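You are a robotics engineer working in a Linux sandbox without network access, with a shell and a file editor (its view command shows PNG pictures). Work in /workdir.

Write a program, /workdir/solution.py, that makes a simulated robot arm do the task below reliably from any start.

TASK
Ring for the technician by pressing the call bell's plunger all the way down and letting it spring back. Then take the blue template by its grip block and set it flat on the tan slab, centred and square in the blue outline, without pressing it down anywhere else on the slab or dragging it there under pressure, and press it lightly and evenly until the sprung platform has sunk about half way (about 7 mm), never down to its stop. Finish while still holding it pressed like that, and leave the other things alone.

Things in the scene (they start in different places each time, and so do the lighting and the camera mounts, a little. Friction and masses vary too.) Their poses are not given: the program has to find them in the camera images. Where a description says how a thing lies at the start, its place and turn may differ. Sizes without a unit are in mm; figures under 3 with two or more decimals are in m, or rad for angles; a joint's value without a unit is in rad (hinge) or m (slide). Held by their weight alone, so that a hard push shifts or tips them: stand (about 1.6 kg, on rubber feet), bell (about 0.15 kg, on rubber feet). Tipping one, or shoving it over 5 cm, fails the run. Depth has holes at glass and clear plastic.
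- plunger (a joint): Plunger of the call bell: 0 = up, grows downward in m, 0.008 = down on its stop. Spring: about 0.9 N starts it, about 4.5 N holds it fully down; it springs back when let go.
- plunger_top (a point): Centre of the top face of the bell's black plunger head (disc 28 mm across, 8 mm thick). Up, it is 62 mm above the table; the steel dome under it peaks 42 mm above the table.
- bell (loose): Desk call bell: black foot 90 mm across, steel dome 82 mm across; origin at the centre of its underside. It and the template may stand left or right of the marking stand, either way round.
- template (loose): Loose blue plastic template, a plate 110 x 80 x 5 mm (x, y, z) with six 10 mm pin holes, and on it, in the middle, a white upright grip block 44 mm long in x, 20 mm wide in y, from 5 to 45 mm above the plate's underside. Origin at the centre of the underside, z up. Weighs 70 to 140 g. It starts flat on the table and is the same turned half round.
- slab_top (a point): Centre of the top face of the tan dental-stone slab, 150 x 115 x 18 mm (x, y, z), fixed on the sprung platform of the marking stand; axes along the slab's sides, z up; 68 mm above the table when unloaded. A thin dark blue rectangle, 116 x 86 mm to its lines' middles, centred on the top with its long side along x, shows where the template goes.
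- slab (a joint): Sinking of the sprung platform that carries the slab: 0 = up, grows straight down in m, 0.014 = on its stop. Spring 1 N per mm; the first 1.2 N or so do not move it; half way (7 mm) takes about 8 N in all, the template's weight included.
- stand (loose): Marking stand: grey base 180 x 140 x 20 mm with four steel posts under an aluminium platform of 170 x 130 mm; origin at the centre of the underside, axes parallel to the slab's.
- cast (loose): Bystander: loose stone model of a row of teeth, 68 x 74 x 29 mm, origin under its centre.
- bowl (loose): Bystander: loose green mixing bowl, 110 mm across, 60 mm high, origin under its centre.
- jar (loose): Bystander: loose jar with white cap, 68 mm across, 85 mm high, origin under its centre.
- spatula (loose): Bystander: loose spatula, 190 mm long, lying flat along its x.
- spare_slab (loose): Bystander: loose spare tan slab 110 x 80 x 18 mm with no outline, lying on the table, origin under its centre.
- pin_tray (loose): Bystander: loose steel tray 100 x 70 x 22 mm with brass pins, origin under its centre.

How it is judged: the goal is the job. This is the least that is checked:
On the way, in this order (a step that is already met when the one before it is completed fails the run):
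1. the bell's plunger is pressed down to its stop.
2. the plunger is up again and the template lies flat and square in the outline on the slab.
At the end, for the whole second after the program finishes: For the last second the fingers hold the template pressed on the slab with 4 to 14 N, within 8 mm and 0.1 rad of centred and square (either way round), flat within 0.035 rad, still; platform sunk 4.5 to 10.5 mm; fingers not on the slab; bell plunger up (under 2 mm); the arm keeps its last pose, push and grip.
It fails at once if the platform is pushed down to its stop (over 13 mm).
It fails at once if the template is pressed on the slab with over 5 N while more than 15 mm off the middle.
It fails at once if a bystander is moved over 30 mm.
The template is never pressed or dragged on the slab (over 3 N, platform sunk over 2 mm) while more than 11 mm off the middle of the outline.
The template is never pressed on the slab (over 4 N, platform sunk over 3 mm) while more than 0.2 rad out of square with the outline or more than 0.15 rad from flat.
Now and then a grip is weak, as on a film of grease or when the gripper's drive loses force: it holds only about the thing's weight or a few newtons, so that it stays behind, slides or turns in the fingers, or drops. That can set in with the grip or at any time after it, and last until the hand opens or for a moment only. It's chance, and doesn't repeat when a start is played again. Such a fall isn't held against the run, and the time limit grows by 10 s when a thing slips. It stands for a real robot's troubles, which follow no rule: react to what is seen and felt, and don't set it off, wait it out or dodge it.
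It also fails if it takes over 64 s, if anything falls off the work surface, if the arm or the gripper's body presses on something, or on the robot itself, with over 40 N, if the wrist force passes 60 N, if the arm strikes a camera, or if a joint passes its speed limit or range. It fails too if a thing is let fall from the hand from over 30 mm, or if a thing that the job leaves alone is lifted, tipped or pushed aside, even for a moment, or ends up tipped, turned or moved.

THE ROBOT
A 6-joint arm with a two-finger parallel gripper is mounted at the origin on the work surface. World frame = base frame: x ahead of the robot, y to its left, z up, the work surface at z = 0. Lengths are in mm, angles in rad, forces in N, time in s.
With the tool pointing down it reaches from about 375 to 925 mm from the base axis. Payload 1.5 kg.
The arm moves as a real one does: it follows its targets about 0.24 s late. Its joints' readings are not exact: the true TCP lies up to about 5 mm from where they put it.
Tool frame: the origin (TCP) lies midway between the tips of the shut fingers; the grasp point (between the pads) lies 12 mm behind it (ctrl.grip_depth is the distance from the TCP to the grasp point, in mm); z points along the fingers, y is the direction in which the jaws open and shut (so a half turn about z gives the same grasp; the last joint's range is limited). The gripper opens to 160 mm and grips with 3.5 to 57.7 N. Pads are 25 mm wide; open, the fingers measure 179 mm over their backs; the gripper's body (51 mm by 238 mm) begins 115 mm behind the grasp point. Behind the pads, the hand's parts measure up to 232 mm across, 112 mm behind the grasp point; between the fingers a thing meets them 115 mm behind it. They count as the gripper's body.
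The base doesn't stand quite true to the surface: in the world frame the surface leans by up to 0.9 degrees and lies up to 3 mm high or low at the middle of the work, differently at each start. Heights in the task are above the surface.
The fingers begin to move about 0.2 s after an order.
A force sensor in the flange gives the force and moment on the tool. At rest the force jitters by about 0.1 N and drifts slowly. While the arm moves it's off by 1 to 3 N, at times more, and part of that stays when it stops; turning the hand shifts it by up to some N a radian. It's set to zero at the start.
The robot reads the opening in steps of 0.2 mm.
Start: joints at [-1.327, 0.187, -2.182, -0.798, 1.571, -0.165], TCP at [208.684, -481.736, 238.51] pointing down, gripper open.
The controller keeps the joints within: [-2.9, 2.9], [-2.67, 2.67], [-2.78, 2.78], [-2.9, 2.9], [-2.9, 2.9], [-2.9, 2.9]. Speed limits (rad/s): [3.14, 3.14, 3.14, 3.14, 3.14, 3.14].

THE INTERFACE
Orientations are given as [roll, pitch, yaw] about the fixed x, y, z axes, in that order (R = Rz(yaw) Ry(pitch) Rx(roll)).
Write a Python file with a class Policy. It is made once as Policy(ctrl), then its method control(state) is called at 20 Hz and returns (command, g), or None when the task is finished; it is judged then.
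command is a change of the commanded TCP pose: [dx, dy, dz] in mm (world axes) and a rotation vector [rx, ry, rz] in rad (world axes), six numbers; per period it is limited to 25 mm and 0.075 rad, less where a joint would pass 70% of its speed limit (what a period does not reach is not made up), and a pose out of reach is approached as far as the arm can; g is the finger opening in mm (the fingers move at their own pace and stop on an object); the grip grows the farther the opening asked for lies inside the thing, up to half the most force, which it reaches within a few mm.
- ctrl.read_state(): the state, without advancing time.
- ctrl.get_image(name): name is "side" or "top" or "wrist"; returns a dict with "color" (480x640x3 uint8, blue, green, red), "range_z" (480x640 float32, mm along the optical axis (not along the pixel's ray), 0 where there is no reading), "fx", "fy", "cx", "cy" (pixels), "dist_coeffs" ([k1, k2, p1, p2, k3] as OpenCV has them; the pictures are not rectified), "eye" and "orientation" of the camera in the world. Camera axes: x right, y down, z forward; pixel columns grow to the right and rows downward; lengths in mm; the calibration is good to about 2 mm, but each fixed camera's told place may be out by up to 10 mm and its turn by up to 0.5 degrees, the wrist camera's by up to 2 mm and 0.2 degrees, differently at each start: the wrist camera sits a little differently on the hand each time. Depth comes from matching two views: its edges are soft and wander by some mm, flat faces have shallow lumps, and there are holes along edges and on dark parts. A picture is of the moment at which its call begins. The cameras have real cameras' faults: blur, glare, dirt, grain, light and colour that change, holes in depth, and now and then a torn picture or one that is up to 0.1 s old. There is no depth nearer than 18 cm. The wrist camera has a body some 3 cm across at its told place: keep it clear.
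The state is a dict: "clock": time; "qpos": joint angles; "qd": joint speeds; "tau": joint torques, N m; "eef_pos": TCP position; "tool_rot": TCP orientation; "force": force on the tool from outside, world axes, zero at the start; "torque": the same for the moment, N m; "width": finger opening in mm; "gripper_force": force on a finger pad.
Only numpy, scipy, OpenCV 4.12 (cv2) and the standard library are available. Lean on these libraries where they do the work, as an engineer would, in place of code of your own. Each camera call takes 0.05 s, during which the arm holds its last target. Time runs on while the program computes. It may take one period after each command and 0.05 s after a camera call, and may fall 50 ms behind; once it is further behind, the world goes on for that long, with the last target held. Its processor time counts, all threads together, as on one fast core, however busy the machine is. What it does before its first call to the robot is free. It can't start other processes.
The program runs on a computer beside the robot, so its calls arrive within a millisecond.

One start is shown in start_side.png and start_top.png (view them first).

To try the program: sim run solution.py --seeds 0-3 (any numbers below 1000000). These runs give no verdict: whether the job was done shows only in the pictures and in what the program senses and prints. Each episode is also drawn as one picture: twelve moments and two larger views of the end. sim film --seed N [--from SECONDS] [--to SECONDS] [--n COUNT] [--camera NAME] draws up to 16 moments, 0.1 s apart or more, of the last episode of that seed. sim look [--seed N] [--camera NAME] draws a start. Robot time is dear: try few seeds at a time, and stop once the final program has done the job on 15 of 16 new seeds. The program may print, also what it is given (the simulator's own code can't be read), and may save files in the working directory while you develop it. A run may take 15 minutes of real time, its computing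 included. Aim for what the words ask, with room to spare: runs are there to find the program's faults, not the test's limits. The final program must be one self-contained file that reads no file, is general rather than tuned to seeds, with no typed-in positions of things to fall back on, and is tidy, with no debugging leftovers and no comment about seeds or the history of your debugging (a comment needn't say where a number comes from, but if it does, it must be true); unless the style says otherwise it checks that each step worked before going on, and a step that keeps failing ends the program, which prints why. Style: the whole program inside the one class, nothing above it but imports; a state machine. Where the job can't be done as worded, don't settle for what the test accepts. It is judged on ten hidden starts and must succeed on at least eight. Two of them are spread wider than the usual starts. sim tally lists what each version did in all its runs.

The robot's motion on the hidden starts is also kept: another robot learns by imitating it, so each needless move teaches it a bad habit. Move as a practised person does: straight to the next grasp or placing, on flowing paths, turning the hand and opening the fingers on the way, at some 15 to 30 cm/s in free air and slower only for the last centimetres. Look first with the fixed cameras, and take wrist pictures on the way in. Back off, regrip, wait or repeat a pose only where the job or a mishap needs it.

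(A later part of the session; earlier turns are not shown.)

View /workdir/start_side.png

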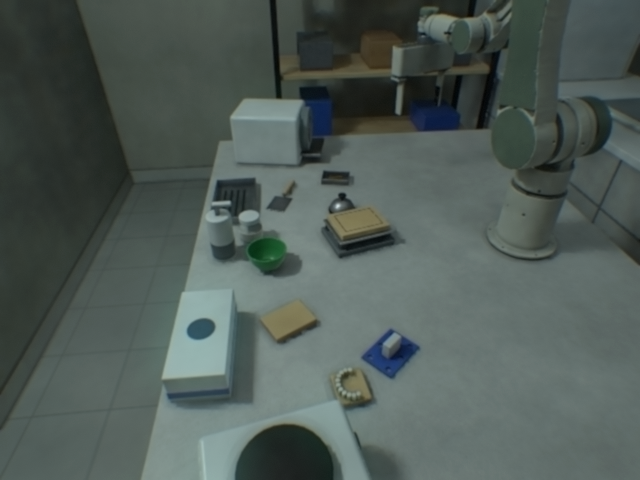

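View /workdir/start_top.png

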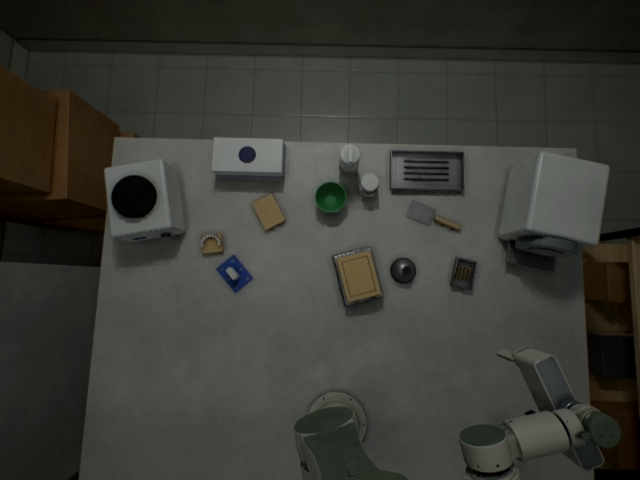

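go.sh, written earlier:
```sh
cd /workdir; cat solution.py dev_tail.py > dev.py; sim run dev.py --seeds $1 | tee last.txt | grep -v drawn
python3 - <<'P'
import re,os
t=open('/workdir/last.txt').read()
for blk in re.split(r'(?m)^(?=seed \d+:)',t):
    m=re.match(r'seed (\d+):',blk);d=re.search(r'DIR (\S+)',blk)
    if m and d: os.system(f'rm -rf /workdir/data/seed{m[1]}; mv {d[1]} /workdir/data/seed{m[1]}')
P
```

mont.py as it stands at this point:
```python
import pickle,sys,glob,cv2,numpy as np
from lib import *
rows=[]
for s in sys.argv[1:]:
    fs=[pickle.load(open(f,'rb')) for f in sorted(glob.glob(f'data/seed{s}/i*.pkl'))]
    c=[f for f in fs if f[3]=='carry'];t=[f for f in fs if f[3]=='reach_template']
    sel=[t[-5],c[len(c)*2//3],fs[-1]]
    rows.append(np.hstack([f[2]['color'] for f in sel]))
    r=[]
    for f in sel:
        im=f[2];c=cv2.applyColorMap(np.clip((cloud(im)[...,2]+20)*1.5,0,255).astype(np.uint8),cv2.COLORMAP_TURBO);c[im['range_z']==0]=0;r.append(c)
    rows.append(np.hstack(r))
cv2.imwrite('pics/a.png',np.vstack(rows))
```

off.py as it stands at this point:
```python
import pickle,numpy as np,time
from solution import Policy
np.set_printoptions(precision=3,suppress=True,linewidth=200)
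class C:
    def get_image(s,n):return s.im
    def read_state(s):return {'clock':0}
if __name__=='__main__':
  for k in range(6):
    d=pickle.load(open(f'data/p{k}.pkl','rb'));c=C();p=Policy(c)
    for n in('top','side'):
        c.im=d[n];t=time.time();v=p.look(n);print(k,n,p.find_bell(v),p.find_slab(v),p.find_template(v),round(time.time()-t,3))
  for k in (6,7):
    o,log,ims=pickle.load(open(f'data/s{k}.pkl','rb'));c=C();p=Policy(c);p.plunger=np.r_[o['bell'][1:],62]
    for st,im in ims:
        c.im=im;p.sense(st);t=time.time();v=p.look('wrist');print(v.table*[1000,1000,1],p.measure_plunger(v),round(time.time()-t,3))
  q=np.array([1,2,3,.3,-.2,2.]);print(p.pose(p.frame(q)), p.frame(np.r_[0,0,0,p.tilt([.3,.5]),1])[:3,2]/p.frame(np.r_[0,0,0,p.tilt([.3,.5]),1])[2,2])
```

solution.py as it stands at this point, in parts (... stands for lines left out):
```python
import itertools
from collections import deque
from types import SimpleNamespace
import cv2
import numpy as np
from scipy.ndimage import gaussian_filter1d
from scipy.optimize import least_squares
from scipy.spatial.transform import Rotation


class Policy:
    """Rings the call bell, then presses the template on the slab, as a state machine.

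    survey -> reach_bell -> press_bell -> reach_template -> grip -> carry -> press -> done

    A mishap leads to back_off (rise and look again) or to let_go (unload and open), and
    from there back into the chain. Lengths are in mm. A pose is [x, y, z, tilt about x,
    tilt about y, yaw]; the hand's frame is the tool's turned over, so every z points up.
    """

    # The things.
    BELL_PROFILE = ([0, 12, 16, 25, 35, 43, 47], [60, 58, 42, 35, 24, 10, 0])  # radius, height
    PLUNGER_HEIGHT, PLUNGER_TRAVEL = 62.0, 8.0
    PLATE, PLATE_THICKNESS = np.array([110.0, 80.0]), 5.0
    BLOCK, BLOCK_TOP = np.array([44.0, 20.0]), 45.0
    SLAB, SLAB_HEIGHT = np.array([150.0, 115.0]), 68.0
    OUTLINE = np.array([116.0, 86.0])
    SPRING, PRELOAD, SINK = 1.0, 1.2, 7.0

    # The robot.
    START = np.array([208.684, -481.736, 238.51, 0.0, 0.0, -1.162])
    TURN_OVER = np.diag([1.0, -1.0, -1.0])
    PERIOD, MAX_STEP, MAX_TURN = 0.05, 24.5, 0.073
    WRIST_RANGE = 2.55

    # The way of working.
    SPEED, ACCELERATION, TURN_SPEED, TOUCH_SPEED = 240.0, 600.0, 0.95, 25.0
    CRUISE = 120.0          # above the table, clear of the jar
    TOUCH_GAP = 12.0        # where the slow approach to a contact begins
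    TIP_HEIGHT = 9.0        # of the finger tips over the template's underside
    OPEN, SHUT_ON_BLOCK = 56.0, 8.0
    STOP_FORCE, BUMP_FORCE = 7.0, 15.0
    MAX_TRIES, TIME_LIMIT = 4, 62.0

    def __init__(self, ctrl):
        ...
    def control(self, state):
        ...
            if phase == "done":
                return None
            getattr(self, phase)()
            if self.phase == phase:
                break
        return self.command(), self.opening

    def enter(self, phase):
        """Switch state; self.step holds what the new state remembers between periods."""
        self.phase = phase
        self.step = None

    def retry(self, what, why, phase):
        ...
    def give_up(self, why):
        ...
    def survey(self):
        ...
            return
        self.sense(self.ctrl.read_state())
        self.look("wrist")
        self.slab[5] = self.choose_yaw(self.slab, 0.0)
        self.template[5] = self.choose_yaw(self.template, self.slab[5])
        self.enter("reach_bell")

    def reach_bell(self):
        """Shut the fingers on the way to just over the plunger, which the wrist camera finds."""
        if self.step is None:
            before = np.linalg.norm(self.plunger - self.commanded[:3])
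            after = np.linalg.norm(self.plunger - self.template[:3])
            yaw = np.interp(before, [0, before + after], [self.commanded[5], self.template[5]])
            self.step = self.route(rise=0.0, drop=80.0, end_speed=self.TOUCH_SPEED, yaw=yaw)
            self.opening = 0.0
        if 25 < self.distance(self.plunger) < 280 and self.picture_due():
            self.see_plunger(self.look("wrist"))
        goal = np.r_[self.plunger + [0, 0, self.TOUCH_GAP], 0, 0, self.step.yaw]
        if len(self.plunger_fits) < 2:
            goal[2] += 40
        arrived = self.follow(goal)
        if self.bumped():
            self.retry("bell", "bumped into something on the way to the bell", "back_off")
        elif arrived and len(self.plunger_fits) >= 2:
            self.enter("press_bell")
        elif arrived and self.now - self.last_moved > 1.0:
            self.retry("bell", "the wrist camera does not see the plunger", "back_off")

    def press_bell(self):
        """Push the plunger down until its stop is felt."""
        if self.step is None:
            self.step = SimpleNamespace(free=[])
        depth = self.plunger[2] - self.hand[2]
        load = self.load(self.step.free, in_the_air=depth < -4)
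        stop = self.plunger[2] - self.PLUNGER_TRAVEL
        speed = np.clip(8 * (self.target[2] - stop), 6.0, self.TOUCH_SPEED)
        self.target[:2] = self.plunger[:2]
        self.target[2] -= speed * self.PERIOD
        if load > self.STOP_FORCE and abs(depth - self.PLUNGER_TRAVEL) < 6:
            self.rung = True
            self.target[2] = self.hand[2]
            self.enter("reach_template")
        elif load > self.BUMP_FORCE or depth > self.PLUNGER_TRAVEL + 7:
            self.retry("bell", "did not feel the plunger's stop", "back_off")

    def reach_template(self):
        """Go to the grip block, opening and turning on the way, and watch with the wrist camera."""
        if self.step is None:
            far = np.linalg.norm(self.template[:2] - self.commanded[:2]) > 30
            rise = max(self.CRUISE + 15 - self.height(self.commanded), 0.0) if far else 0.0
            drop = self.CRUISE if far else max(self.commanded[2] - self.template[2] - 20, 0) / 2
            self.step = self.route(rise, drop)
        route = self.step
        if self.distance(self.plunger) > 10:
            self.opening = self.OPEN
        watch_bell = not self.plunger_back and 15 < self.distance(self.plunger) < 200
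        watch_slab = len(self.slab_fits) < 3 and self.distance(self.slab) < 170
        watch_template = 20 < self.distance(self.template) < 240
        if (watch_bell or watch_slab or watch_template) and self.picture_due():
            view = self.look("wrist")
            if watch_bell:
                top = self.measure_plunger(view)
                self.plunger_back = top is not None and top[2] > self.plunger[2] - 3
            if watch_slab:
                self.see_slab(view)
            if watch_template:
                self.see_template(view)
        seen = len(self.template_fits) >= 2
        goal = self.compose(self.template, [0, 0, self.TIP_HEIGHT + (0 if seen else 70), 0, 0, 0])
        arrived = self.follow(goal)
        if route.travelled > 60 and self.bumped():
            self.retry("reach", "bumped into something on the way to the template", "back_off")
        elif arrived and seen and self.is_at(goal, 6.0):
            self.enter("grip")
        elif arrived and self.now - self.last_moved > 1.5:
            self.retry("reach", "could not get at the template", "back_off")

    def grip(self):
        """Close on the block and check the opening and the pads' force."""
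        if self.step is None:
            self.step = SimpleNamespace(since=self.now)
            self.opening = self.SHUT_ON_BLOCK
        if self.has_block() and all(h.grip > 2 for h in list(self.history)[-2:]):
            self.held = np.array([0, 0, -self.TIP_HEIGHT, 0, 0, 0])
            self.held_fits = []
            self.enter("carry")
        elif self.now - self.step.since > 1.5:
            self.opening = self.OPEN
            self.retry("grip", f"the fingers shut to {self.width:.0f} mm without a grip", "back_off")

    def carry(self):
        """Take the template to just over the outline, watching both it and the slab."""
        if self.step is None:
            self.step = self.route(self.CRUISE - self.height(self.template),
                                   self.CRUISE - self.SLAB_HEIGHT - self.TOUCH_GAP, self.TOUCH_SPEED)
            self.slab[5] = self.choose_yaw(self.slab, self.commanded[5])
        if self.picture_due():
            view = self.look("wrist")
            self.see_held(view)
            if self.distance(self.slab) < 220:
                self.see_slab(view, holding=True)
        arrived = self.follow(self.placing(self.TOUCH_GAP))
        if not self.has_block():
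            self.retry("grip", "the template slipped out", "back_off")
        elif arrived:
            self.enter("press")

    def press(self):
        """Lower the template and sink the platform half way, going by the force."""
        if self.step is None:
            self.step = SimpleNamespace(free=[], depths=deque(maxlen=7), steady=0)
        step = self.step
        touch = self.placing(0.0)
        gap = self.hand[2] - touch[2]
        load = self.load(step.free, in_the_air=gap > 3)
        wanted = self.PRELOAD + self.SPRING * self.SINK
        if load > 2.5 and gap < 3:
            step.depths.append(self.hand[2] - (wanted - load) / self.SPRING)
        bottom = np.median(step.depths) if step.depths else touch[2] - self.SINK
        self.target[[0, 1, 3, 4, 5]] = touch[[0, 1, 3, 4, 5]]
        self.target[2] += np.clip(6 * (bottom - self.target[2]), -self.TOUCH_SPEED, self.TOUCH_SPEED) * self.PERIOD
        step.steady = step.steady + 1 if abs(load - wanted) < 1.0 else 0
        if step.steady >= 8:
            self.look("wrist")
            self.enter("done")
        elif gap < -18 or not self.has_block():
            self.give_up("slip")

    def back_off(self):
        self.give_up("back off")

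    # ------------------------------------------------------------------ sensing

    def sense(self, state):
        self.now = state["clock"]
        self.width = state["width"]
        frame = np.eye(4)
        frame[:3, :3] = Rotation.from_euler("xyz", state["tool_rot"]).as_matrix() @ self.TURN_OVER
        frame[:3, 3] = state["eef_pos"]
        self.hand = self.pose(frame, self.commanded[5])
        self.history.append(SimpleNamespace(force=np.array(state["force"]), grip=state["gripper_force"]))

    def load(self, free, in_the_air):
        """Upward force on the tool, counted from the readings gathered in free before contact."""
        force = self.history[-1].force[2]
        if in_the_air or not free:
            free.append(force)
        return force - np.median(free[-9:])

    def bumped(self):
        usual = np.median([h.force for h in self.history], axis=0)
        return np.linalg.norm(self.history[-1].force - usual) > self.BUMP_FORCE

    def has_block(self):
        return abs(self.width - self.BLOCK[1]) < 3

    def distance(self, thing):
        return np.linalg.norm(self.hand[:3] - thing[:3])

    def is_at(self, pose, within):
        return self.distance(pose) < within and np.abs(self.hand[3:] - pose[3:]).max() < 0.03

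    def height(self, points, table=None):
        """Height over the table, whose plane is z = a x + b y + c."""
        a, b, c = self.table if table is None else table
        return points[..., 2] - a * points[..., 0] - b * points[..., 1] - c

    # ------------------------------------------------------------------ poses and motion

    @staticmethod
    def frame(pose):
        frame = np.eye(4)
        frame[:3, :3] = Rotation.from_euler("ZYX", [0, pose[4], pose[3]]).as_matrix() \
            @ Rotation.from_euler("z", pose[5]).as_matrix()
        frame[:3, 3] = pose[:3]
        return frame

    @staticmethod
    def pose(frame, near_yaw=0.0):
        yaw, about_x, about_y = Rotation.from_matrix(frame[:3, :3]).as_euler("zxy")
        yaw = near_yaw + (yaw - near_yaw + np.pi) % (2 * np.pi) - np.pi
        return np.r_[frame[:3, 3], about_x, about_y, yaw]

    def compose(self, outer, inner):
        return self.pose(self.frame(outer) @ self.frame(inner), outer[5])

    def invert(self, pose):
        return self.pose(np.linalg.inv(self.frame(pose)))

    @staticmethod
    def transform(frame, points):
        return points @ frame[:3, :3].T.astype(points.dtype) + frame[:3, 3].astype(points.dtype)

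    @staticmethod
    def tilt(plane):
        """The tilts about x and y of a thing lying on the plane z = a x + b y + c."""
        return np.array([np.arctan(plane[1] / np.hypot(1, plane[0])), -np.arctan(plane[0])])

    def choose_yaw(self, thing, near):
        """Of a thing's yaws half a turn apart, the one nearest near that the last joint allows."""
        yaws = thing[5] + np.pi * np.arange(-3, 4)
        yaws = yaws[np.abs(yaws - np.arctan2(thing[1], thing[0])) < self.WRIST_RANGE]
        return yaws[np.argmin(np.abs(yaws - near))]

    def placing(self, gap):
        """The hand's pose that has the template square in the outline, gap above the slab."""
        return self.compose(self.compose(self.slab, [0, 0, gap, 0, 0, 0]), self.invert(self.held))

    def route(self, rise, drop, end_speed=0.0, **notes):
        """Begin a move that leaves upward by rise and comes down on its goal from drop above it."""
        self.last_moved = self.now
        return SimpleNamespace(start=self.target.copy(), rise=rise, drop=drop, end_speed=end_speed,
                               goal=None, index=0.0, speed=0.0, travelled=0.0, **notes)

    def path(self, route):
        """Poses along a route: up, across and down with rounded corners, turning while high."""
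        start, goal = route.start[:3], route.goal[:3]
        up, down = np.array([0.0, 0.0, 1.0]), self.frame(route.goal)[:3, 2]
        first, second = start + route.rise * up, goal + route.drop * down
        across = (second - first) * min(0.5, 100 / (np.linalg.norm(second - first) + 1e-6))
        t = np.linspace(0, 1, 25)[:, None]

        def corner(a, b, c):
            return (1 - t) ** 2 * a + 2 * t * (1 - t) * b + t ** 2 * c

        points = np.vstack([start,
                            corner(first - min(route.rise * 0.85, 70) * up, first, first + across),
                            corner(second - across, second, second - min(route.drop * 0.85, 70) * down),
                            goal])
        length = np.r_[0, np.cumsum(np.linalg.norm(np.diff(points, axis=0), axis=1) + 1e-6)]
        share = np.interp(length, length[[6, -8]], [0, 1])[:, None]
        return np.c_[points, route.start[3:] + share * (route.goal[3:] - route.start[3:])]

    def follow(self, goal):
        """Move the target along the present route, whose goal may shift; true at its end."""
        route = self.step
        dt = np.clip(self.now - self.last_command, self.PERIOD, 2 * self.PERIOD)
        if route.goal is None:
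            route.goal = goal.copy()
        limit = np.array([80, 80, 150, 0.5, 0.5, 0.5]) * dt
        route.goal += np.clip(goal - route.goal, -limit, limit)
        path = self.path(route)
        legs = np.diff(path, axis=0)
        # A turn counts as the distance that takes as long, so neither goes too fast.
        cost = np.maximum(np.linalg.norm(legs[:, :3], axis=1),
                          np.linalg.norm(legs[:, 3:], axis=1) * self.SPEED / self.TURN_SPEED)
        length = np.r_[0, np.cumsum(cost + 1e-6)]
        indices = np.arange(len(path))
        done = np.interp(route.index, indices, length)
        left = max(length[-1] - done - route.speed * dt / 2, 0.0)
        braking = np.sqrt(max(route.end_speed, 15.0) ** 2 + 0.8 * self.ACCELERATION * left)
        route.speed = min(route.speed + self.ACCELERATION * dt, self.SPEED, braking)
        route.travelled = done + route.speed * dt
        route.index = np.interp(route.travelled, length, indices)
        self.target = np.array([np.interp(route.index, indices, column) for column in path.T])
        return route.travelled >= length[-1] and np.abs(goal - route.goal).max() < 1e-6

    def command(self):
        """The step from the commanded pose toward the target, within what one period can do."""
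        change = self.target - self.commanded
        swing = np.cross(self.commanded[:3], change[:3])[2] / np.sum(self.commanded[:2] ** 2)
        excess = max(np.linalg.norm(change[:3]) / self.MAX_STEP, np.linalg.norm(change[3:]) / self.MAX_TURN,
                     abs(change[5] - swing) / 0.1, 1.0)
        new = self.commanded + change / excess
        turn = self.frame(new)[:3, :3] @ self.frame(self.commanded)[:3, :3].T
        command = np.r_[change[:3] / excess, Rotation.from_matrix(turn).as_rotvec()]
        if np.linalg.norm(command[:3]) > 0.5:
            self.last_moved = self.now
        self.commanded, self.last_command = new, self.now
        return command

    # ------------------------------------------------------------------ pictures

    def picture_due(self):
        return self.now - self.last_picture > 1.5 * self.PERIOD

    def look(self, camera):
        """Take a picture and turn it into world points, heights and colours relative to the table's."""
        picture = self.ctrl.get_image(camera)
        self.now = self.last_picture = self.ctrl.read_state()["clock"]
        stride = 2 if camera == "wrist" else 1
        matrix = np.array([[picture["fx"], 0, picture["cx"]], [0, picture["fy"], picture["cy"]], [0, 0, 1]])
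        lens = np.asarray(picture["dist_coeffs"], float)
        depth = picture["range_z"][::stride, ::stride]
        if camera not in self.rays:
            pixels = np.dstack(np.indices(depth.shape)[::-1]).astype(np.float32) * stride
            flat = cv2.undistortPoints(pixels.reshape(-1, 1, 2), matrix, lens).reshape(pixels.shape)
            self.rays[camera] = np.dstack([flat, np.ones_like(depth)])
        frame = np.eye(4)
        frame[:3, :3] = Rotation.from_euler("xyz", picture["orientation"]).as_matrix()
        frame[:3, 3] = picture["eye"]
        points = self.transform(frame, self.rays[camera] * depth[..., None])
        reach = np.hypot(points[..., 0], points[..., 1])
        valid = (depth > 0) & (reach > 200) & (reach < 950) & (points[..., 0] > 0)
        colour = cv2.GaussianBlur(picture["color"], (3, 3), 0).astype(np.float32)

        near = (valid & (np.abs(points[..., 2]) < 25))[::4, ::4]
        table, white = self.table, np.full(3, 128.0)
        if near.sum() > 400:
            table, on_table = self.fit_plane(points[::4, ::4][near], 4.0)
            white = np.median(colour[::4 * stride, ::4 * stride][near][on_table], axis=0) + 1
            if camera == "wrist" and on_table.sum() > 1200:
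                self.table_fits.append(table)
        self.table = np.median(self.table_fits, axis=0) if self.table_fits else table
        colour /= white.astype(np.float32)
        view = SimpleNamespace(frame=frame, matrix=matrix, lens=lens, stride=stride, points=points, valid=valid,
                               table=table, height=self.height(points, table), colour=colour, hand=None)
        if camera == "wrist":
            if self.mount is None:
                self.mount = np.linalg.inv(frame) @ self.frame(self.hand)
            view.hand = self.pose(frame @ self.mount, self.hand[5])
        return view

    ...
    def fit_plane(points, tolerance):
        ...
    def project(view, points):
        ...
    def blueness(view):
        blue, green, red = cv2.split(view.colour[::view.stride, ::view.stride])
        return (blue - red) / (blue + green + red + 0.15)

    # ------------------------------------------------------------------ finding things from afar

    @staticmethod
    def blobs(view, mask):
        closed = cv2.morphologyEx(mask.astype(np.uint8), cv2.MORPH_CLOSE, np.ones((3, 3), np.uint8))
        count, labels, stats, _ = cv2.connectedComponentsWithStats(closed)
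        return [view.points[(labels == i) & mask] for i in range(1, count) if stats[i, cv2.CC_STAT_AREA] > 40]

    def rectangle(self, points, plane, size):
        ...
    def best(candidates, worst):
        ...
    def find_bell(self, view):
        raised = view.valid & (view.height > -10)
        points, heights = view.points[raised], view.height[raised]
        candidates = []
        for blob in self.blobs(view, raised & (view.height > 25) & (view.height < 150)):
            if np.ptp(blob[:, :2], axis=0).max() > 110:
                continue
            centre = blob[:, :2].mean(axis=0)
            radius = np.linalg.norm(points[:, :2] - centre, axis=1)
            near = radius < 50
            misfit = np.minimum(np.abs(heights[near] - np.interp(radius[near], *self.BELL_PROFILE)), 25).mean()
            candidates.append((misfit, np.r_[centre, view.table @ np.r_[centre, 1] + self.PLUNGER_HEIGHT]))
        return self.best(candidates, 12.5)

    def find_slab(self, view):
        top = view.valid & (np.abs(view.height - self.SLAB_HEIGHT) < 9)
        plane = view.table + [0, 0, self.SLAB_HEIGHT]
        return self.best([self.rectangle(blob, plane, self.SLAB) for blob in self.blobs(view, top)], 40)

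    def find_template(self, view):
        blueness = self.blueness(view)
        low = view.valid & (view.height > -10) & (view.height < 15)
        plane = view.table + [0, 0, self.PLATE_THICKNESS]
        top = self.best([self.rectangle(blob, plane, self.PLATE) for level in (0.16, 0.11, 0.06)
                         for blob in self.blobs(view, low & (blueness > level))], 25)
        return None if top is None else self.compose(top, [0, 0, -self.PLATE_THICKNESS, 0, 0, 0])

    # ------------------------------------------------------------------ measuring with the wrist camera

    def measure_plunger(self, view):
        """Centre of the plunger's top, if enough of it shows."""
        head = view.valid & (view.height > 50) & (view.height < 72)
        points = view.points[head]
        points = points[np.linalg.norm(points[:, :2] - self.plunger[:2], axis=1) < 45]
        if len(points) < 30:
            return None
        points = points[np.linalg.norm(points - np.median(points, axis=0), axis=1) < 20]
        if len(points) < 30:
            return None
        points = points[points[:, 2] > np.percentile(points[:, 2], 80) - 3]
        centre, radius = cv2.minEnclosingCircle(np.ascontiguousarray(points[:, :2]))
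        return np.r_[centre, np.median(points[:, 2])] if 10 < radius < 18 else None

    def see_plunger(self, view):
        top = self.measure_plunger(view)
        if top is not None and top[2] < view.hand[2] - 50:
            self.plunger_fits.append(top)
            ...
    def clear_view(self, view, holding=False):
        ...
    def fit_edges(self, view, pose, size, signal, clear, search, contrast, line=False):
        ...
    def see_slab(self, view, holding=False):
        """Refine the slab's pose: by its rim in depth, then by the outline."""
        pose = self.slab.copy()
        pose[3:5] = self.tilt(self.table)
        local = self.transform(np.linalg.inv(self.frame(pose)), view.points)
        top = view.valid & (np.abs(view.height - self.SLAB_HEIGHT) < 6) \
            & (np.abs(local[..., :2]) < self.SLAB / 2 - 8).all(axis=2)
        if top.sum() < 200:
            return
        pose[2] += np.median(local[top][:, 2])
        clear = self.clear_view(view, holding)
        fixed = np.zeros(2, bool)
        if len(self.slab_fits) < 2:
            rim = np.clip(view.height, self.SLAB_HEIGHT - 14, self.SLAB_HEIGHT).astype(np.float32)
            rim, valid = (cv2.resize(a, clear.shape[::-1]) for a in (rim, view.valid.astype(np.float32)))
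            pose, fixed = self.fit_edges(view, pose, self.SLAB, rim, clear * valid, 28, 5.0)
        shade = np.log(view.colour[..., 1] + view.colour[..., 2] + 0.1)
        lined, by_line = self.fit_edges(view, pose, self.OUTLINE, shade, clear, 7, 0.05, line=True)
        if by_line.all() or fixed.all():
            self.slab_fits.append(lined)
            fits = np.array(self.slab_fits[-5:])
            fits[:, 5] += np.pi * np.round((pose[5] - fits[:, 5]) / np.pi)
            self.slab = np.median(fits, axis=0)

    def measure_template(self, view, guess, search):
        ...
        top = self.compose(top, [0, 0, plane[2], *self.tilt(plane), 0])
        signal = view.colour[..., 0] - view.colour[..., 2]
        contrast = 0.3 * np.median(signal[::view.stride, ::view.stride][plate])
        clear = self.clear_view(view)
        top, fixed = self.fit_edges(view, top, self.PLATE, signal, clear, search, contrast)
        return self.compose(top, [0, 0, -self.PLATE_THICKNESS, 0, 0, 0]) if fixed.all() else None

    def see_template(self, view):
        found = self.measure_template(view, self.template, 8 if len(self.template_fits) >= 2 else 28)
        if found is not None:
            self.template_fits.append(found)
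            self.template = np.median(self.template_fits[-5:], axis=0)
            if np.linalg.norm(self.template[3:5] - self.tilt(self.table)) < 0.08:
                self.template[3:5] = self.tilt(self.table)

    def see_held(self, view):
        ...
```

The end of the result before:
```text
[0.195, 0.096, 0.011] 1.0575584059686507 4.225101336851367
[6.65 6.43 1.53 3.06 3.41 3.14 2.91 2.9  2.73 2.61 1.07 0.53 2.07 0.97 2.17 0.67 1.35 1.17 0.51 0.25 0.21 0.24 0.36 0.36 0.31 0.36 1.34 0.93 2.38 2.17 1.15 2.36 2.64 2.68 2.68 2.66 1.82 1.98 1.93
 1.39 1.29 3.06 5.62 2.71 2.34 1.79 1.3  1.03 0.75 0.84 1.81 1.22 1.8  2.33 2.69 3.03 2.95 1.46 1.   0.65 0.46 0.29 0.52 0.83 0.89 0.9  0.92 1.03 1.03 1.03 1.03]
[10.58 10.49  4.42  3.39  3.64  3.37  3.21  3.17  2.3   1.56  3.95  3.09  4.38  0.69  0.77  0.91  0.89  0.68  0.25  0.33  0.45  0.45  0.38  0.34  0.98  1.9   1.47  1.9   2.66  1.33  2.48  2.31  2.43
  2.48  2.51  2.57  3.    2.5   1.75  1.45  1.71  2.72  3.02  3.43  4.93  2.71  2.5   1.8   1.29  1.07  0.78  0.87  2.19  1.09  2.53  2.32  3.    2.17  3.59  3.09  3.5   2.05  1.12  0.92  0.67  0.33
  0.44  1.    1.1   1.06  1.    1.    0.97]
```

```bash
cd /workdir; python3 - <<'E'
s=open('solution.py').read()
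def between(a,b,new):
    global s
    i=s.index(a);j=s.index(b,i) if b else len(s);s=s[:i]+new+s[j:]
def rep(a,b):
    global s
    assert s.count(a)==1,(a,s.count(a));s=s.replace(a,b)

between('    A mishap leads','    # The things.','''    When the template slips but is still in the fingers: put_down -> let_go -> reach_template.
    When it is lost, or the hand meets something: back_off -> search -> reach_template.

    Lengths are in mm. A pose is [x, y, z, tilt about x, tilt about y, yaw]. The hand's
    frame is the tool's turned over, so that the z of every frame points up.
    """

''')
rep('''    SPRING, PRELOAD, SINK = 1.0, 1.2, 7.0
''','''    SPRING, PRELOAD, SINK = 1.0, 1.2, 7.0
    TEMPLATE_WEIGHT = 1.0
''')
rep('''    WRIST_RANGE = 2.55
''','''    WRIST_RANGE, MAX_TILT = 2.55, 0.5
    LAGS = np.array([0.22, 0.27, 0.39])  # the hand is near the mean of the commands this long ago
''')
between('    CRUISE = 120.0','    def enter(','''    CRUISE = 120.0          # of the template above the table, clear of the jar
    HAND_CRUISE = 135.0     # of the empty hand
    TOUCH_GAP = 12.0        # where the slow approach to a contact begins
    TIP_HEIGHT = 8.5        # of the finger tips over the template's underside
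    OPEN, SHUT_ON_BLOCK = 56.0, 8.0
    STOP_FORCE, BUMP_FORCE, FIRM_GRIP = 7.0, 15.0, 12.0
    MAX_TRIES, TIME_LIMIT = 5, 62.0

    def __init__(self, ctrl):
        self.ctrl = ctrl
        self.commanded = self.START.copy()
        self.target = self.START.copy()
        self.opening = 160.0
        self.commands = deque([np.r_[0.0, self.START]], maxlen=14)  # time and pose
        self.forces, self.grips = deque(maxlen=30), deque(maxlen=3)
        self.free_forces = []
        self.tries = {}
        self.rays = {}
        self.mount = None       # the hand in the wrist camera's frame
        self.last_picture = 0.0
        self.table = np.zeros(3)
        self.plunger = self.template = self.slab = None
        self.held = self.gripped = None  # the template in the hand's frame: now, and when gripped
        self.table_fits, self.plunger_fits, self.template_fits, self.slab_fits, self.held_fits = [], [], [], [], []
        self.rung = self.plunger_back = False
        self.enter("survey")

    # ------------------------------------------------------------------ state machine

    def control(self, state):
        self.sense(state)
        self.check_tracking()
        if self.now > self.TIME_LIMIT:
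            self.give_up(f"out of time in {self.phase}")
        # A new state acts in the period in which the last one ends, so the motion does not stall.
        for _ in range(2):
            phase = self.phase
            if phase == "done":
                return None
            getattr(self, phase)()
            if self.phase == phase:
                break
        return self.command(), self.opening

''')
between('    def reach_bell(','    # ------------------------------------------------------------------ sensing','''    def reach_bell(self):
        """Shut the fingers on the way to just over the plunger, which the wrist camera finds."""
        if self.step is None:
            before = np.linalg.norm(self.plunger - self.target[:3])
            after = np.linalg.norm(self.plunger - self.template[:3])
            yaw = np.interp(before, [0, before + after], [self.target[5], self.template[5]])
            drop = np.clip(self.target[2] - self.plunger[2] - self.TOUCH_GAP, 0, 80)
            self.step = self.route(0.0, drop, self.TOUCH_SPEED, yaw=yaw)
            self.opening = 0.0
        if 40 < self.distance(self.plunger) < 280 and self.picture_due():
            self.see_plunger(self.look("wrist"))
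        goal = np.r_[self.plunger + [0, 0, self.TOUCH_GAP], 0, 0, self.step.yaw]
        arrived = self.follow(goal, hold_back=0 if len(self.plunger_fits) >= 2 else 60)
        if self.bumped():
            self.retry("bell", "bumped into something on the way to the bell", "back_off")
        elif arrived:
            self.free_forces = []
            self.enter("press_bell")
        elif self.step.waited > 1.5:
            self.retry("bell", "the wrist camera does not see the plunger", "back_off")

    def press_bell(self):
        """Push the plunger down until its stop is felt."""
        depth = self.plunger[2] - self.hand[2]
        load = self.load(in_the_air=depth < -4)
        if load > self.STOP_FORCE and abs(depth - self.PLUNGER_TRAVEL) < 6:
            self.rung = True
            self.target[2] = self.hand[2]
            self.enter("reach_template")
        elif load > self.BUMP_FORCE or depth > self.PLUNGER_TRAVEL + 7:
            self.retry("bell", "did not feel the plunger's stop", "back_off")
        else:
            above_stop = self.target[2] - self.plunger[2] + self.PLUNGER_TRAVEL
            self.target[2] -= np.clip(10 * (above_stop + 2), 8.0, self.TOUCH_SPEED) * self.elapsed()

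    def reach_template(self):
        """Go to the grip block, opening and turning on the way, and watch with the wrist camera."""
        if self.step is None:
            goal = self.grasp()
            offset = self.compose(self.invert(goal), self.target)
            if np.linalg.norm(offset[:2]) < 15 and abs(offset[5]) < 0.2:
                rise, drop = 0.0, max(offset[2], 0) / 2
            else:
                rise = max(self.HAND_CRUISE - self.height(self.target), 0.0)
                drop = max(self.HAND_CRUISE - self.height(goal), 70.0)
            self.step = self.route(rise, drop, seen_down=0)
        route = self.step
        if self.distance(self.plunger) > 10:
            self.opening = self.OPEN
        watch_bell = not self.plunger_back and 20 < self.distance(self.plunger) < 200
        watch_slab = self.held is None and len(self.slab_fits) < 3 and self.distance(self.slab) < 170
        watch_template = 30 < self.distance(self.template) < 250
        if (watch_bell or watch_slab or watch_template) and self.picture_due():
            view = self.look("wrist")
            top = self.measure_plunger(view) if watch_bell else None
            if top is not None:
                self.plunger_back = top[2] > self.plunger[2] - 3
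                route.seen_down += not self.plunger_back
            if watch_slab:
                self.see_slab(view)
            if watch_template:
                self.see_template(view)
        goal = self.grasp()
        arrived = self.follow(goal, hold_back=0 if len(self.template_fits) >= 2 else 80)
        if route.seen_down >= 3:
            self.give_up("the bell's plunger stays down")
        elif self.distance(self.plunger) > 30 and self.bumped():
            self.retry("reach", "bumped into something on the way to the template", "back_off")
        elif arrived and self.is_at(goal, 5.0):
            self.enter("grip")
        elif route.waited > 1.5:
            self.retry("reach", "could not get at the template", "back_off")

    def grip(self):
        """Close on the block and check the opening and the pads' force."""
        if self.step is None:
            self.step = SimpleNamespace(since=self.now)
            self.opening = self.SHUT_ON_BLOCK
            self.free_forces = [np.median(np.array(self.forces)[-5:, 2]) - self.TEMPLATE_WEIGHT]
        if self.has_block() and min(list(self.grips)[-2:]) > self.FIRM_GRIP:
            # Closing centres the block between the pads and squares it with them.
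            self.held = self.compose(self.invert(self.hand), self.template) * [1, 0, 1, 0, 1, 0]
            self.held_fits, self.gripped = [], self.held
            self.enter("press" if self.in_outline(self.template, 2.0) else "carry")
        elif self.now - self.step.since > 1.0:
            if self.has_block():
                self.retry("grip", "the grip is weak", "let_go")
            else:
                self.retry("grip", f"the fingers shut to {self.width:.0f} mm, not on the block", "back_off")

    def carry(self):
        """Take the template to just over the outline, watching both it and the slab."""
        if self.step is None:
            self.slab[5] = self.choose_yaw(self.slab, self.target[5])
            if np.linalg.norm(self.template[:2] - self.slab[:2]) < 35:
                rise, drop = max(self.placing(self.TOUCH_GAP)[2] - self.target[2], 0.0) + 5, 5.0
            else:
                rise = self.CRUISE - self.height(self.template) + 50 * np.linalg.norm(self.template[3:5])
                drop = self.CRUISE - self.SLAB_HEIGHT - self.TOUCH_GAP
            self.step = self.route(rise, drop, self.TOUCH_SPEED)
        if self.picture_due():
            view = self.look("wrist")
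            self.see_held(view)
            if self.distance(self.slab) < 220 and self.step.drop > self.TOUCH_GAP:
                self.see_slab(view, holding=True)
        known = len(self.slab_fits) > 0 and len(self.held_fits) > 0
        arrived = self.follow(self.placing(self.TOUCH_GAP), hold_back=0 if known else 20)
        slipping = self.slipped(6.0)
        if not self.has_block():
            self.retry("grip", "the template slipped out", "back_off")
        elif self.bumped():
            self.retry("carry", "the template caught on something", "put_down")
        elif slipping and np.linalg.norm(self.target[:2] - self.step.start[:2]) < 30:
            self.retry("grip", "the template slides in the fingers", "put_down")
        elif slipping and arrived:
            self.template = self.slab.copy()
            self.retry("grip", "the template slid in the fingers", "put_down")
        elif arrived:
            self.enter("press")
        elif self.step.waited > 1.5:
            self.give_up("the wrist camera does not see the " + ("template" if self.slab_fits else "slab"))

    def press(self):
        """Lower the template and sink the platform half way, going by both force and sight."""
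        if self.step is None:
            self.step = SimpleNamespace(since=self.now, bottoms=deque(maxlen=5), steady_since=self.now)
        step = self.step
        touch = self.placing(0.0)
        seen_sink = touch[2] - self.hand[2]
        load = self.load(in_the_air=seen_sink < -3)
        felt_sink = (load - self.PRELOAD) / self.SPRING
        sink = (seen_sink + felt_sink) / 2 if load > 2.5 else seen_sink
        step.bottoms.append(self.hand[2] + sink - self.SINK)
        if seen_sink < -1 and load < 2.5:
            self.target[[0, 1, 3, 4, 5]] = touch[[0, 1, 3, 4, 5]]
        speed = np.clip(7 * (np.median(step.bottoms) - self.target[2]), -self.TOUCH_SPEED, self.TOUCH_SPEED)
        self.target[2] += speed * self.elapsed()
        if abs(sink - self.SINK) > 1.0 or abs(felt_sink - self.SINK) > 2.5:
            step.steady_since = self.now
        if self.picture_due():
            self.see_held(self.look("wrist"))
        lying = self.compose(self.hand, self.held)
        if not self.has_block():
            self.retry("grip", "the template slipped out", "back_off")
        elif self.slipped(2.5):
            self.template = np.r_[lying[:2], self.slab[2:5], lying[5]]
            self.retry("grip", "the fingers slid on the block", "put_down")
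        elif load > self.BUMP_FORCE or self.now - step.since > 5:
            self.template = np.r_[lying[:2], self.slab[2:5], lying[5]]
            self.retry("press", f"the press does not settle ({load:.1f} N at {seen_sink:.1f} mm)", "put_down")
        elif sink > 2 and not self.in_outline(lying, 4.0):
            self.template = lying
            self.retry("press", "the template is not square in the outline", "carry")
        elif self.now - step.steady_since > 0.35 and self.held_fits:
            print(f"Done: pressing with {load:.1f} N, platform sunk {sink:.1f} mm, "
                  f"{np.linalg.norm(lying[:2] - self.slab[:2]):.1f} mm off the middle")
            self.enter("done")

    def put_down(self):
        """Rest the template, unloaded, at self.template, so that the fingers can take a new grip."""
        if self.step is None:
            self.step = self.route(0.0, 0.0)
        if self.picture_due():
            self.see_held(self.look("wrist"))
        goal = self.compose(self.compose(self.template, [0, 0, 1, 0, 0, 0]), self.invert(self.held))
        arrived = self.follow(goal)
        if not self.has_block():
            self.enter("back_off")
        elif arrived and (self.is_at(goal, 3.0) or self.step.waited > 1.0) or self.bumped():
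            self.target = self.hand.copy()
            self.enter("let_go")

    def let_go(self):
        """Open the fingers over the resting template and take it again from there."""
        if self.step is None:
            self.step = SimpleNamespace(fits=[], since=self.now)
            self.opening = self.OPEN
        if self.width > self.BLOCK[1] + 6 and self.picture_due():
            self.see_template(self.look("wrist"), self.step.fits)
        if len(self.step.fits) >= 2:
            self.template_fits = self.step.fits
            self.enter("reach_template")
        elif self.now - self.step.since > 1.2:
            self.enter("back_off")

    def back_off(self):
        """Come up to a height from which the wrist camera sees what is under the hand."""
        if self.step is None:
            if self.bumped():
                self.target = self.hand.copy()
            over = (self.target + self.hand) / 2
            low = self.height(self.target) < self.HAND_CRUISE - 20
            goal = np.r_[(self.target if low else over)[:2], 0, 0, 0, self.target[5]]
            goal[2] = max(self.HAND_CRUISE + 15 - self.height(goal), self.target[2])
            self.step = self.route(0.0, 0.0, above=goal)
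            if self.rung:
                self.opening = self.OPEN
        if self.follow(self.step.above):
            if self.rung:
                self.enter("search")
            else:
                self.plunger = self.plunger if self.plunger_fits else None
                self.plunger_fits = []
                self.enter("survey")

    def search(self):
        """Find the template again, wherever it has come to rest."""
        if self.step is None:
            cameras = itertools.cycle(("wrist", "wrist", "top", "wrist", "side"))
            self.step = SimpleNamespace(since=self.now, cameras=cameras, found=[])
        found = self.find_template(self.look(next(self.step.cameras)))
        if found is not None and any(np.linalg.norm(found[:3] - f[:3]) < 12 for f in self.step.found):
            found[5] = self.choose_yaw(found, self.target[5])
            self.template, self.template_fits = found, []
            self.enter("reach_template")
        elif found is not None:
            self.step.found.append(found)
        elif self.now - self.step.since > 3:
            self.give_up("cannot find the template lying with its grip block up")

''')
between('        self.history.append(','    def distance(','''        self.forces.append(np.array(state["force"]))
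        self.grips.append(state["gripper_force"])

    def load(self, in_the_air):
        """Upward force on the tool, counted from the last readings before contact."""
        force = self.forces[-1][2]
        if in_the_air or not self.free_forces:
            self.free_forces.append(force)
        return force - np.median(self.free_forces[-7:])

    def jolt(self):
        return np.linalg.norm(self.forces[-1] - np.median(self.forces, axis=0))

    def bumped(self):
        return self.jolt() > self.BUMP_FORCE

    def has_block(self):
        return self.width > self.BLOCK[1] - 2.5 and self.width < self.BLOCK[1] + 3

    def slipped(self, slide):
        """Whether the grip has gone slack, or the template has slid or turned since it was gripped."""
        moved = self.held - self.gripped
        return max(self.grips) < self.FIRM_GRIP or np.linalg.norm(moved[:3]) > slide + 0.0 \\
            or np.linalg.norm(moved[3:]) > 0.1

    def in_outline(self, template, within):
        offset = self.compose(self.invert(self.slab), template)
        return np.linalg.norm(offset[:2]) < within and abs(offset[2]) < 14 \\
            and abs(np.sin(offset[5])) < 0.012 * within and np.linalg.norm(offset[3:5]) < 0.03

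''')
s=s.replace('slide + 0.0','slide').replace('self.width > self.BLOCK[1] - 2.5 and self.width < self.BLOCK[1] + 3','abs(self.width - self.BLOCK[1]) < 2.5')
rep('''    def placing(self, gap):''','''    def grasp(self):
        """The hand's pose on the grip block, leaning with the template as far as is safe."""
        lean = np.linalg.norm(self.template[3:5])
        pivot = self.BLOCK_TOP / 2
        middle = self.compose(self.template, [0, 0, pivot, 0, 0, 0])
        middle[3:5] *= self.MAX_TILT / max(lean, self.MAX_TILT)
        clearance = 35 * np.sin(max(lean - self.MAX_TILT, 0))
        return self.compose(middle, [0, 0, self.TIP_HEIGHT + clearance - pivot, 0, 0, 0])

    def placing(self, gap):''')
rep('''        self.last_moved = self.now
        return SimpleNamespace(start''','''        return SimpleNamespace(start''')
rep('speed=0.0, travelled=0.0, **notes','speed=0.0, waited=0.0, **notes')
between('    def follow(','        if route.goal is None','''    def elapsed(self):
        """Time since the last command: two periods when a picture came between."""
        return np.clip(self.now - self.commands[-1][0], self.PERIOD, 2 * self.PERIOD)

    def follow(self, goal, hold_back=0.0):
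        """Move the target along the present route, stopping hold_back short; true at its end."""
        route, dt = self.step, self.elapsed()
''')
between('        left = max(length[-1]','    def command(','''        end = max(length[-1] - hold_back, done)
        left = max(end - done - route.speed * dt / 2, 0.0)
        braking = np.sqrt(max(route.end_speed, 20.0) ** 2 + self.ACCELERATION * left)
        route.speed = min(route.speed + self.ACCELERATION * dt, self.SPEED, braking)
        done = min(done + route.speed * dt, end)
        route.index = np.interp(done, length, indices)
        route.waited += dt * (done >= end)
        self.target = np.array([np.interp(route.index, indices, column) for column in path.T])
        return done >= end and not hold_back and np.allclose(goal, route.goal)

''')
between('        if np.linalg.norm(command[:3]) > 0.5','    # ------------------------------------------------------------------ pictures','''        self.commanded = new
        self.commands.append(np.r_[self.now, new])
        return command

    def check_tracking(self):
        """Correct the record of the commanded pose when the arm has not carried out a step in full."""
        if len(self.commands) < self.commands.maxlen or self.jolt() > 4:
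            return
        times, *columns = np.array(self.commands).T
        expected = np.array([np.interp(self.now - self.LAGS, times, column).mean() for column in columns])
        weights = np.array([1, 1, 1, 250, 250, 250])
        recent = np.array(self.commands)[times > self.now - 0.7, 1:]
        allowed = 2.5 + 0.1 * np.linalg.norm(np.diff(recent, axis=0) * weights, axis=1).sum()
        error = self.hand - expected
        if np.linalg.norm(error * weights) > allowed:
            self.commanded = self.commanded + error / 2
            for entry in self.commands:
                entry[1:] += error / 2

''')
rep('np.median(self.table_fits, axis=0)','np.median(self.table_fits[-10:], axis=0)')
rep('''table=table, height=''','''rays=self.rays[camera], table=table, height=''')
rep('''        return [view.points[(labels == i) & mask] for i''','''        return [(labels == i) & mask for i''')
rep('def blobs(view, mask)','def blobs(mask)')
rep('''        for blob in self.blobs(view, raised & (view.height > 25) & (view.height < 150)):
''','''        for mask in self.blobs(raised & (view.height > 25) & (view.height < 150)):
            blob = view.points[mask]
''')
rep('''[self.rectangle(blob, plane, self.SLAB) for blob in self.blobs(view, top)]''','''[self.rectangle(view.points[mask], plane, self.SLAB) for mask in self.blobs(top)]''')
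between('    def find_template(','    # ------------------------------------------------------------------ measuring','''    def find_template(self, view):
        """The blue rectangle of the plate's size, at any lean, whose middle the block hides."""
        blueness = self.blueness(view)
        low = view.valid & (view.height > -15) & (view.height < 115)
        near_low = cv2.dilate(low.astype(np.uint8), np.ones((31, 31), np.uint8)) > 0
        eye, candidates = view.frame[:3, 3], []
        for level in (0.16, 0.11, 0.06):
            blue = (blueness > level) & (low | near_low & ~view.valid)
            for mask in self.blobs(blue):
                inside = (cv2.erode(mask.astype(np.uint8), np.ones((3, 3), np.uint8)) > 0) & low
                if inside.sum() < 60 or np.ptp(view.points[inside], axis=0).max() > 160:
                    continue
                plane, _ = self.fit_plane(view.points[inside], 2.0)
                if np.linalg.norm(plane[:2] - view.table[:2]) < 0.08:
                    plane = view.table + [0, 0, np.median(view.height[inside])]
                rays = view.rays[mask] @ view.frame[:3, :3].T
                points = eye - rays * (self.height(eye, plane) / self.height(rays, plane * [1, 1, 0]))[:, None]
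                misfit, top = self.rectangle(points, plane, self.PLATE)
                if np.linalg.norm(points - top[:3], axis=1).min() > 3:
                    candidates.append((misfit, self.compose(top, [0, 0, -self.PLATE_THICKNESS, 0, 0, 0])))
        return self.best(candidates, 25)

''')
rep('''        top = view.valid & (np.abs(view.height - self.SLAB_HEIGHT) < 6) \\
''','''        clear = self.clear_view(view, holding)
        top = view.valid & (clear[::view.stride, ::view.stride] > 0) & (np.abs(view.height - self.SLAB_HEIGHT) < 6) \\
''')
rep('''        clear = self.clear_view(view, holding)
        fixed =''','''        fixed =''')
between('    def see_template(',None,'''    def see_template(self, view, fits=None):
        fits = self.template_fits if fits is None else fits
        found = self.measure_template(view, self.template, 8 if len(fits) >= 2 else 28)
        if found is not None:
            fits.append(found)
            self.template = np.median(fits[-5:], axis=0)

    def see_held(self, view):
        """Follow the template in the fingers; the first sight of it there is the mark for slips."""
        found = self.measure_template(view, self.compose(view.hand, self.held), 8)
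        if found is None:
            return
        self.held_fits.append(self.compose(self.invert(view.hand), found))
        self.held = np.median(self.held_fits[-3:], axis=0)
        if abs(self.held_fits[-1][2] - self.held[2]) > 2:
            self.held = self.held_fits[-1]
        if len(self.held_fits) == 1:
            self.gripped = self.held
''')
open('solution.py','w').write(s)
E
sed -i 's/c=C();p=Policy(c)$/c=C();p=Policy(c)/' off.py; python3 off.py | head -12
cat > off2.py <<'E'
from off import *
import glob,sys
for s in sys.argv[1:]:
    c=C();p=Policy(c)
    for f in sorted(glob.glob(f'data/seed{s}/i*.pkl')):
        n,st,im,ph,k=pickle.load(open(f,'rb'));c.im=im;p.sense(st);t=time.time();v=p.look(n)
        if ph in('reach_template','search','survey'):print(f[-8:],n,ph,st['eef_pos'].round(),p.find_template(v),round(time.time()-t,3))
E
python3 off2.py 0 1
```

```text
0 top [ 567.179 -354.643   53.715] [631.455  47.319  61.456   0.007   0.014   0.364] [564.875 292.549  -4.796   0.007   0.014   1.688] 0.066
0 side [ 578.826 -363.046   60.106] [636.442  31.358  64.348  -0.002   0.016   0.34 ] [570.82  278.874  -3.898  -0.002   0.016   1.674] 0.061
1 top [ 496.941 -311.747   61.534] [541.278  33.262  71.878   0.012  -0.007   2.817] [625.514 303.202   6.542   0.012  -0.007   1.205] 0.055
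1 side [ 503.17  -296.849   49.545] [544.135  37.556  60.583   0.014  -0.009   2.783] [629.7   312.958  -3.081   0.014  -0.009   1.209] 0.057
2 top [ 592.876 -231.672   69.353] [497.609  95.893  78.723   0.01    0.001   2.736] [457.481 304.726  12.505   0.01    0.001   0.153] 0.052
2 side None [489.022  89.811  62.867   0.012   0.008   2.749] [446.648 306.602  -2.352   0.012   0.008   0.159] 0.055
3 top [ 611.745 -212.599   65.504] [518.189   1.89   69.896  -0.001  -0.015   0.046] [391.218 339.884  -0.291  -0.001  -0.015   0.024] 0.051
3 side None [515.854   7.22   68.421  -0.004  -0.017   0.061] [391.721 351.823  -3.434  -0.004  -0.017   0.016] 0.056
4 top [393.192 208.4    59.247] [582.642  22.389  62.876   0.013  -0.      2.977] [ 500.389 -241.369   -9.391    0.013   -0.       1.256] 0.058
4 side [397.323 219.791  62.469] [586.716  23.629  65.439   0.017  -0.002   2.966] [ 506.558 -238.415   -8.133    0.017   -0.002    1.264] 0.061
5 top [ 535.778 -283.362   61.714] [523.286 113.526  66.937  -0.002   0.011   2.806] [564.67  317.543  -1.525  -0.002   0.011   1.19 ] 0.057
5 side [ 552.646 -279.629   59.336] [532.266 109.838  66.306   0.002   0.013   2.812] [571.263 320.993  -2.074   0.002   0.013   1.212] 0.057
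i000.pkl top survey [ 208. -480.  234.] [457.481 304.786  12.256   0.01    0.001   0.153] 0.041
i001.pkl wrist survey [ 208. -480.  234.] None 0.012
i012.pkl wrist reach_template [ 586. -238.   83.] None 0.005
i013.pkl wrist reach_template [539. -45. 167.] [453.283 298.06    7.93    0.008   0.001   0.138] 0.008
i014.pkl wrist reach_template [530. -11. 171.] [453.934 299.037   8.019   0.008   0.001   0.151] 0.008
i015.pkl wrist reach_template [523.  22. 176.] [453.671 298.674   8.092   0.008   0.001   0.155] 0.008
i016.pkl wrist reach_template [514.  56. 180.] None 0.008
i017.pkl wrist reach_template [489. 150. 191.] [452.699 299.45    8.245   0.008   0.      0.15 ] 0.008
i018.pkl wrist reach_template [480. 184. 196.] [452.315 299.881   8.229   0.008   0.      0.145] 0.008
i019.pkl wrist reach_template [472. 219. 198.] [451.989 300.27    8.274   0.008   0.      0.149] 0.009
i020.pkl wrist reach_template [465. 254. 185.] [451.686 300.654   8.259   0.008   0.      0.15 ] 0.009
i021.pkl wrist reach_template [460. 281. 151.] [452.923 301.803   8.091   0.008   0.      0.135] 0.009
i022.pkl wrist reach_template [457. 295. 106.] [452.115 300.995   7.847   0.008   0.      0.153] 0.01
i023.pkl wrist reach_template [453. 299.  67.] [451.648 301.008   7.62    0.008   0.      0.155] 0.01
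i024.pkl wrist reach_template [452. 300.  44.] [452.241 300.659   7.48    0.008   0.001   0.16 ] 0.011
i025.pkl wrist reach_template [452. 301.  30.] [451.931 300.904   7.381   0.008   0.001   0.159] 0.011
i000.pkl top survey [ 207. -476.  231.] [564.863 292.521  -4.656   0.007   0.013   1.688] 0.043
i001.pkl wrist survey [ 207. -476.  231.] [ 498.104 -500.546    8.425   -0.101    0.042    3.014] 0.013
i012.pkl wrist reach_template [ 575. -374.   84.] [ 500.019 -501.624    8.612   -0.148    0.02     3.028] 0.01
i013.pkl wrist reach_template [577. -91. 174.] [ 809.844 -200.927   11.273    0.121    0.357    0.828] 0.011
i014.pkl wrist reach_template [577. -56. 177.] None 0.011
i015.pkl wrist reach_template [577. -21. 181.] None 0.014
i016.pkl wrist reach_template [576. 124. 196.] [575.678 272.868   3.835  -0.005   0.011   1.683] 0.013
i017.pkl wrist reach_template [576. 159. 199.] [575.528 272.685   4.104  -0.005   0.01    1.68 ] 0.012
i018.pkl wrist reach_template [577. 194. 198.] [575.639 272.902   4.207  -0.005   0.01    1.685] 0.013
i019.pkl wrist reach_template [579. 228. 182.] [575.464 273.123   4.36   -0.005   0.01    1.682] 0.011
i020.pkl wrist reach_template [578. 254. 147.] [575.129 273.539   4.214  -0.005   0.009   1.688] 0.014
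i021.pkl wrist reach_template [579. 268. 102.] [575.063 274.132   3.952  -0.005   0.009   1.674] 0.011
i022.pkl wrist reach_template [575. 271.  62.] [575.391 273.774   3.776  -0.005   0.009   1.685] 0.011
i023.pkl wrist reach_template [575. 273.  40.] [575.272 274.206   3.56   -0.005   0.009   1.685] 0.011
i024.pkl wrist reach_template [576. 273.  27.] [575.351 274.141   3.442  -0.005   0.009   1.685] 0.011
```

```bash
cd /workdir; python3 - <<'E'
s=open('solution.py').read()
def rep(a,b):
    global s
    assert s.count(a)==1,(a,s.count(a));s=s.replace(a,b)
rep('''                if np.linalg.norm(points - top[:3], axis=1).min() > 3:
                    candidates.append((misfit, self.compose(top, [0, 0, -self.PLATE_THICKNESS, 0, 0, 0])))
        return self.best(candidates, 25)
''','''                pose = self.compose(top, [0, 0, -self.PLATE_THICKNESS, 0, 0, 0])
                if misfit < 25 and self.shows_block(view, pose):
                    candidates.append((misfit, pose))
        return self.best(candidates, 25)

    def shows_block(self, view, template):
        local = self.transform(np.linalg.inv(self.frame(template)), view.points)
        on_block = np.abs(local - [0, 0, self.BLOCK_TOP - 6]) < np.r_[self.BLOCK / 2 + 4, 12]
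        return (view.valid & on_block.all(axis=2)).sum() >= 5
''')
rep('at any lean, whose middle the block hides.','at any lean, with the grip block standing on it.')
open('solution.py','w').write(s)
E
python3 off.py | head -12 | cut -c 1-8,85-;python3 off2.py 1; bash go.sh 2-5
```

```text
0 top [  [564.875 292.549  -4.796   0.007   0.014   1.688] 0.106
0 side [] [570.82  278.874  -3.898  -0.002   0.016   1.674] 0.104
1 top [  [625.514 303.202   6.542   0.012  -0.007   1.205] 0.08
1 side [] [629.7   312.958  -3.081   0.014  -0.009   1.209] 0.096
2 top [  [457.481 304.726  12.505   0.01    0.001   0.153] 0.091
2 side N52   0.012   0.008   0.159] 0.09
3 top [  [391.218 339.884  -0.291  -0.001  -0.015   0.024] 0.079
3 side N34  -0.004  -0.017   0.016] 0.089
4 top [3500.389 -241.369   -9.391    0.013   -0.       1.256] 0.088
4 side [ 506.558 -238.415   -8.133    0.017   -0.002    1.264] 0.092
5 top [  [564.67  317.543  -1.525  -0.002   0.011   1.19 ] 0.086
5 side [] [571.263 320.993  -2.074   0.002   0.013   1.212] 0.091
i000.pkl top survey [ 207. -476.  231.] [564.863 292.521  -4.656   0.007   0.013   1.688] 0.083
i001.pkl wrist survey [ 207. -476.  231.] None 0.019
i012.pkl wrist reach_template [ 575. -374.   84.] None 0.014
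i013.pkl wrist reach_template [577. -91. 174.] None 0.017
i014.pkl wrist reach_template [577. -56. 177.] None 0.015
i015.pkl wrist reach_template [577. -21. 181.] None 0.017
i016.pkl wrist reach_template [576. 124. 196.] [575.678 272.868   3.835  -0.005   0.011   1.683] 0.021
i017.pkl wrist reach_template [576. 159. 199.] [575.528 272.685   4.104  -0.005   0.01    1.68 ] 0.02
i018.pkl wrist reach_template [577. 194. 198.] [575.639 272.902   4.207  -0.005   0.01    1.685] 0.02
i019.pkl wrist reach_template [579. 228. 182.] [575.464 273.123   4.36   -0.005   0.01    1.682] 0.019
i020.pkl wrist reach_template [578. 254. 147.] [575.129 273.539   4.214  -0.005   0.009   1.688] 0.022
i021.pkl wrist reach_template [579. 268. 102.] [575.063 274.132   3.952  -0.005   0.009   1.674] 0.019
i022.pkl wrist reach_template [575. 271.  62.] [575.391 273.774   3.776  -0.005   0.009   1.685] 0.019
i023.pkl wrist reach_template [575. 273.  40.] [575.272 274.206   3.56   -0.005   0.009   1.685] 0.018
i024.pkl wrist reach_template [576. 273.  27.] [575.351 274.141   3.442  -0.005   0.009   1.685] 0.018
seed 2: ran (13.58 s, 0.13 s of it while the program computed)
  peaks (forces smoothed over 0.04 s; joint_speed as a share of its limit): {'wrist_N': 15.17, 'joint_speed': 0.24}
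  printed:
    DIR /workdir/data/r828813967_22175
    Done: pressing with 7.4 N, platform sunk 6.5 mm, 0.9 mm off the middle
    survey@0.00 reach_bell@0.23 press_bell@2.33 reach_template@3.48 grip@7.38 carry@7.88 press@10.38 done@12.28 maxcpu 0.027
seed 3: ran (14.29 s, 0.14 s of it while the program computed)
  peaks (forces smoothed over 0.04 s; joint_speed as a share of its limit): {'wrist_N': 12.7, 'joint_speed': 0.24}
  printed:
    DIR /workdir/data/r873259125_22176
    Done: pressing with 7.3 N, platform sunk 6.4 mm, 1.1 mm off the middle
    survey@0.00 reach_bell@0.24 press_bell@2.94 reach_template@4.24 grip@8.09 carry@8.59 press@11.04 done@12.99 maxcpu 0.028
seed 4: ran (13.74 s, 0.14 s of it while the program computed)
  peaks (forces smoothed over 0.04 s; joint_speed as a share of its limit): {'wrist_N': 15.4, 'joint_speed': 0.26}
  printed:
    DIR /workdir/data/r890745394_22177
    Done: pressing with 7.0 N, platform sunk 6.3 mm, 1.4 mm off the middle
    survey@0.00 reach_bell@0.24 press_bell@2.54 reach_template@3.59 grip@7.39 carry@7.89 press@10.39 done@12.44 maxcpu 0.027
seed 5: ran (25.75 s, 0.15 s of it while the program computed)
  peaks (forces smoothed over 0.04 s; joint_speed as a share of its limit): {'wrist_N': 20.11, 'joint_speed': 0.44}
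  printed:
    DIR /workdir/data/r873118235_22179
    12.3 s: the fingers slid on the block; trying again
    15.8 s: the fingers slid on the block; trying again
    19.1 s: the fingers slid on the block; trying again
    22.1 s: the fingers slid on the block; trying again
    Stopped: the fingers slid on the block, and that was try 5
    survey@0.00 reach_bell@0.25 press_bell@3.90 reach_template@5.10 grip@8.35 carry@8.85 press@11.30 put_down@12.35 let_go@12.70 reach_template@13.20 grip@13.50 carry@14.00 press@14.40 put_down@15.85 let_go@16.20 reach_template@16.70 grip@16.90 carry@17.40 press@17.80 put_down@19.10 let_go@19.45 reach_template@19.95 grip@20.25 carry@20.75 press@21.15 put_down@22.15 let_go@22.20 reach_template@22.70 grip@23.00 carry@23.50 press@23.90 done@24.45 maxcpu 0.026
4 run
```

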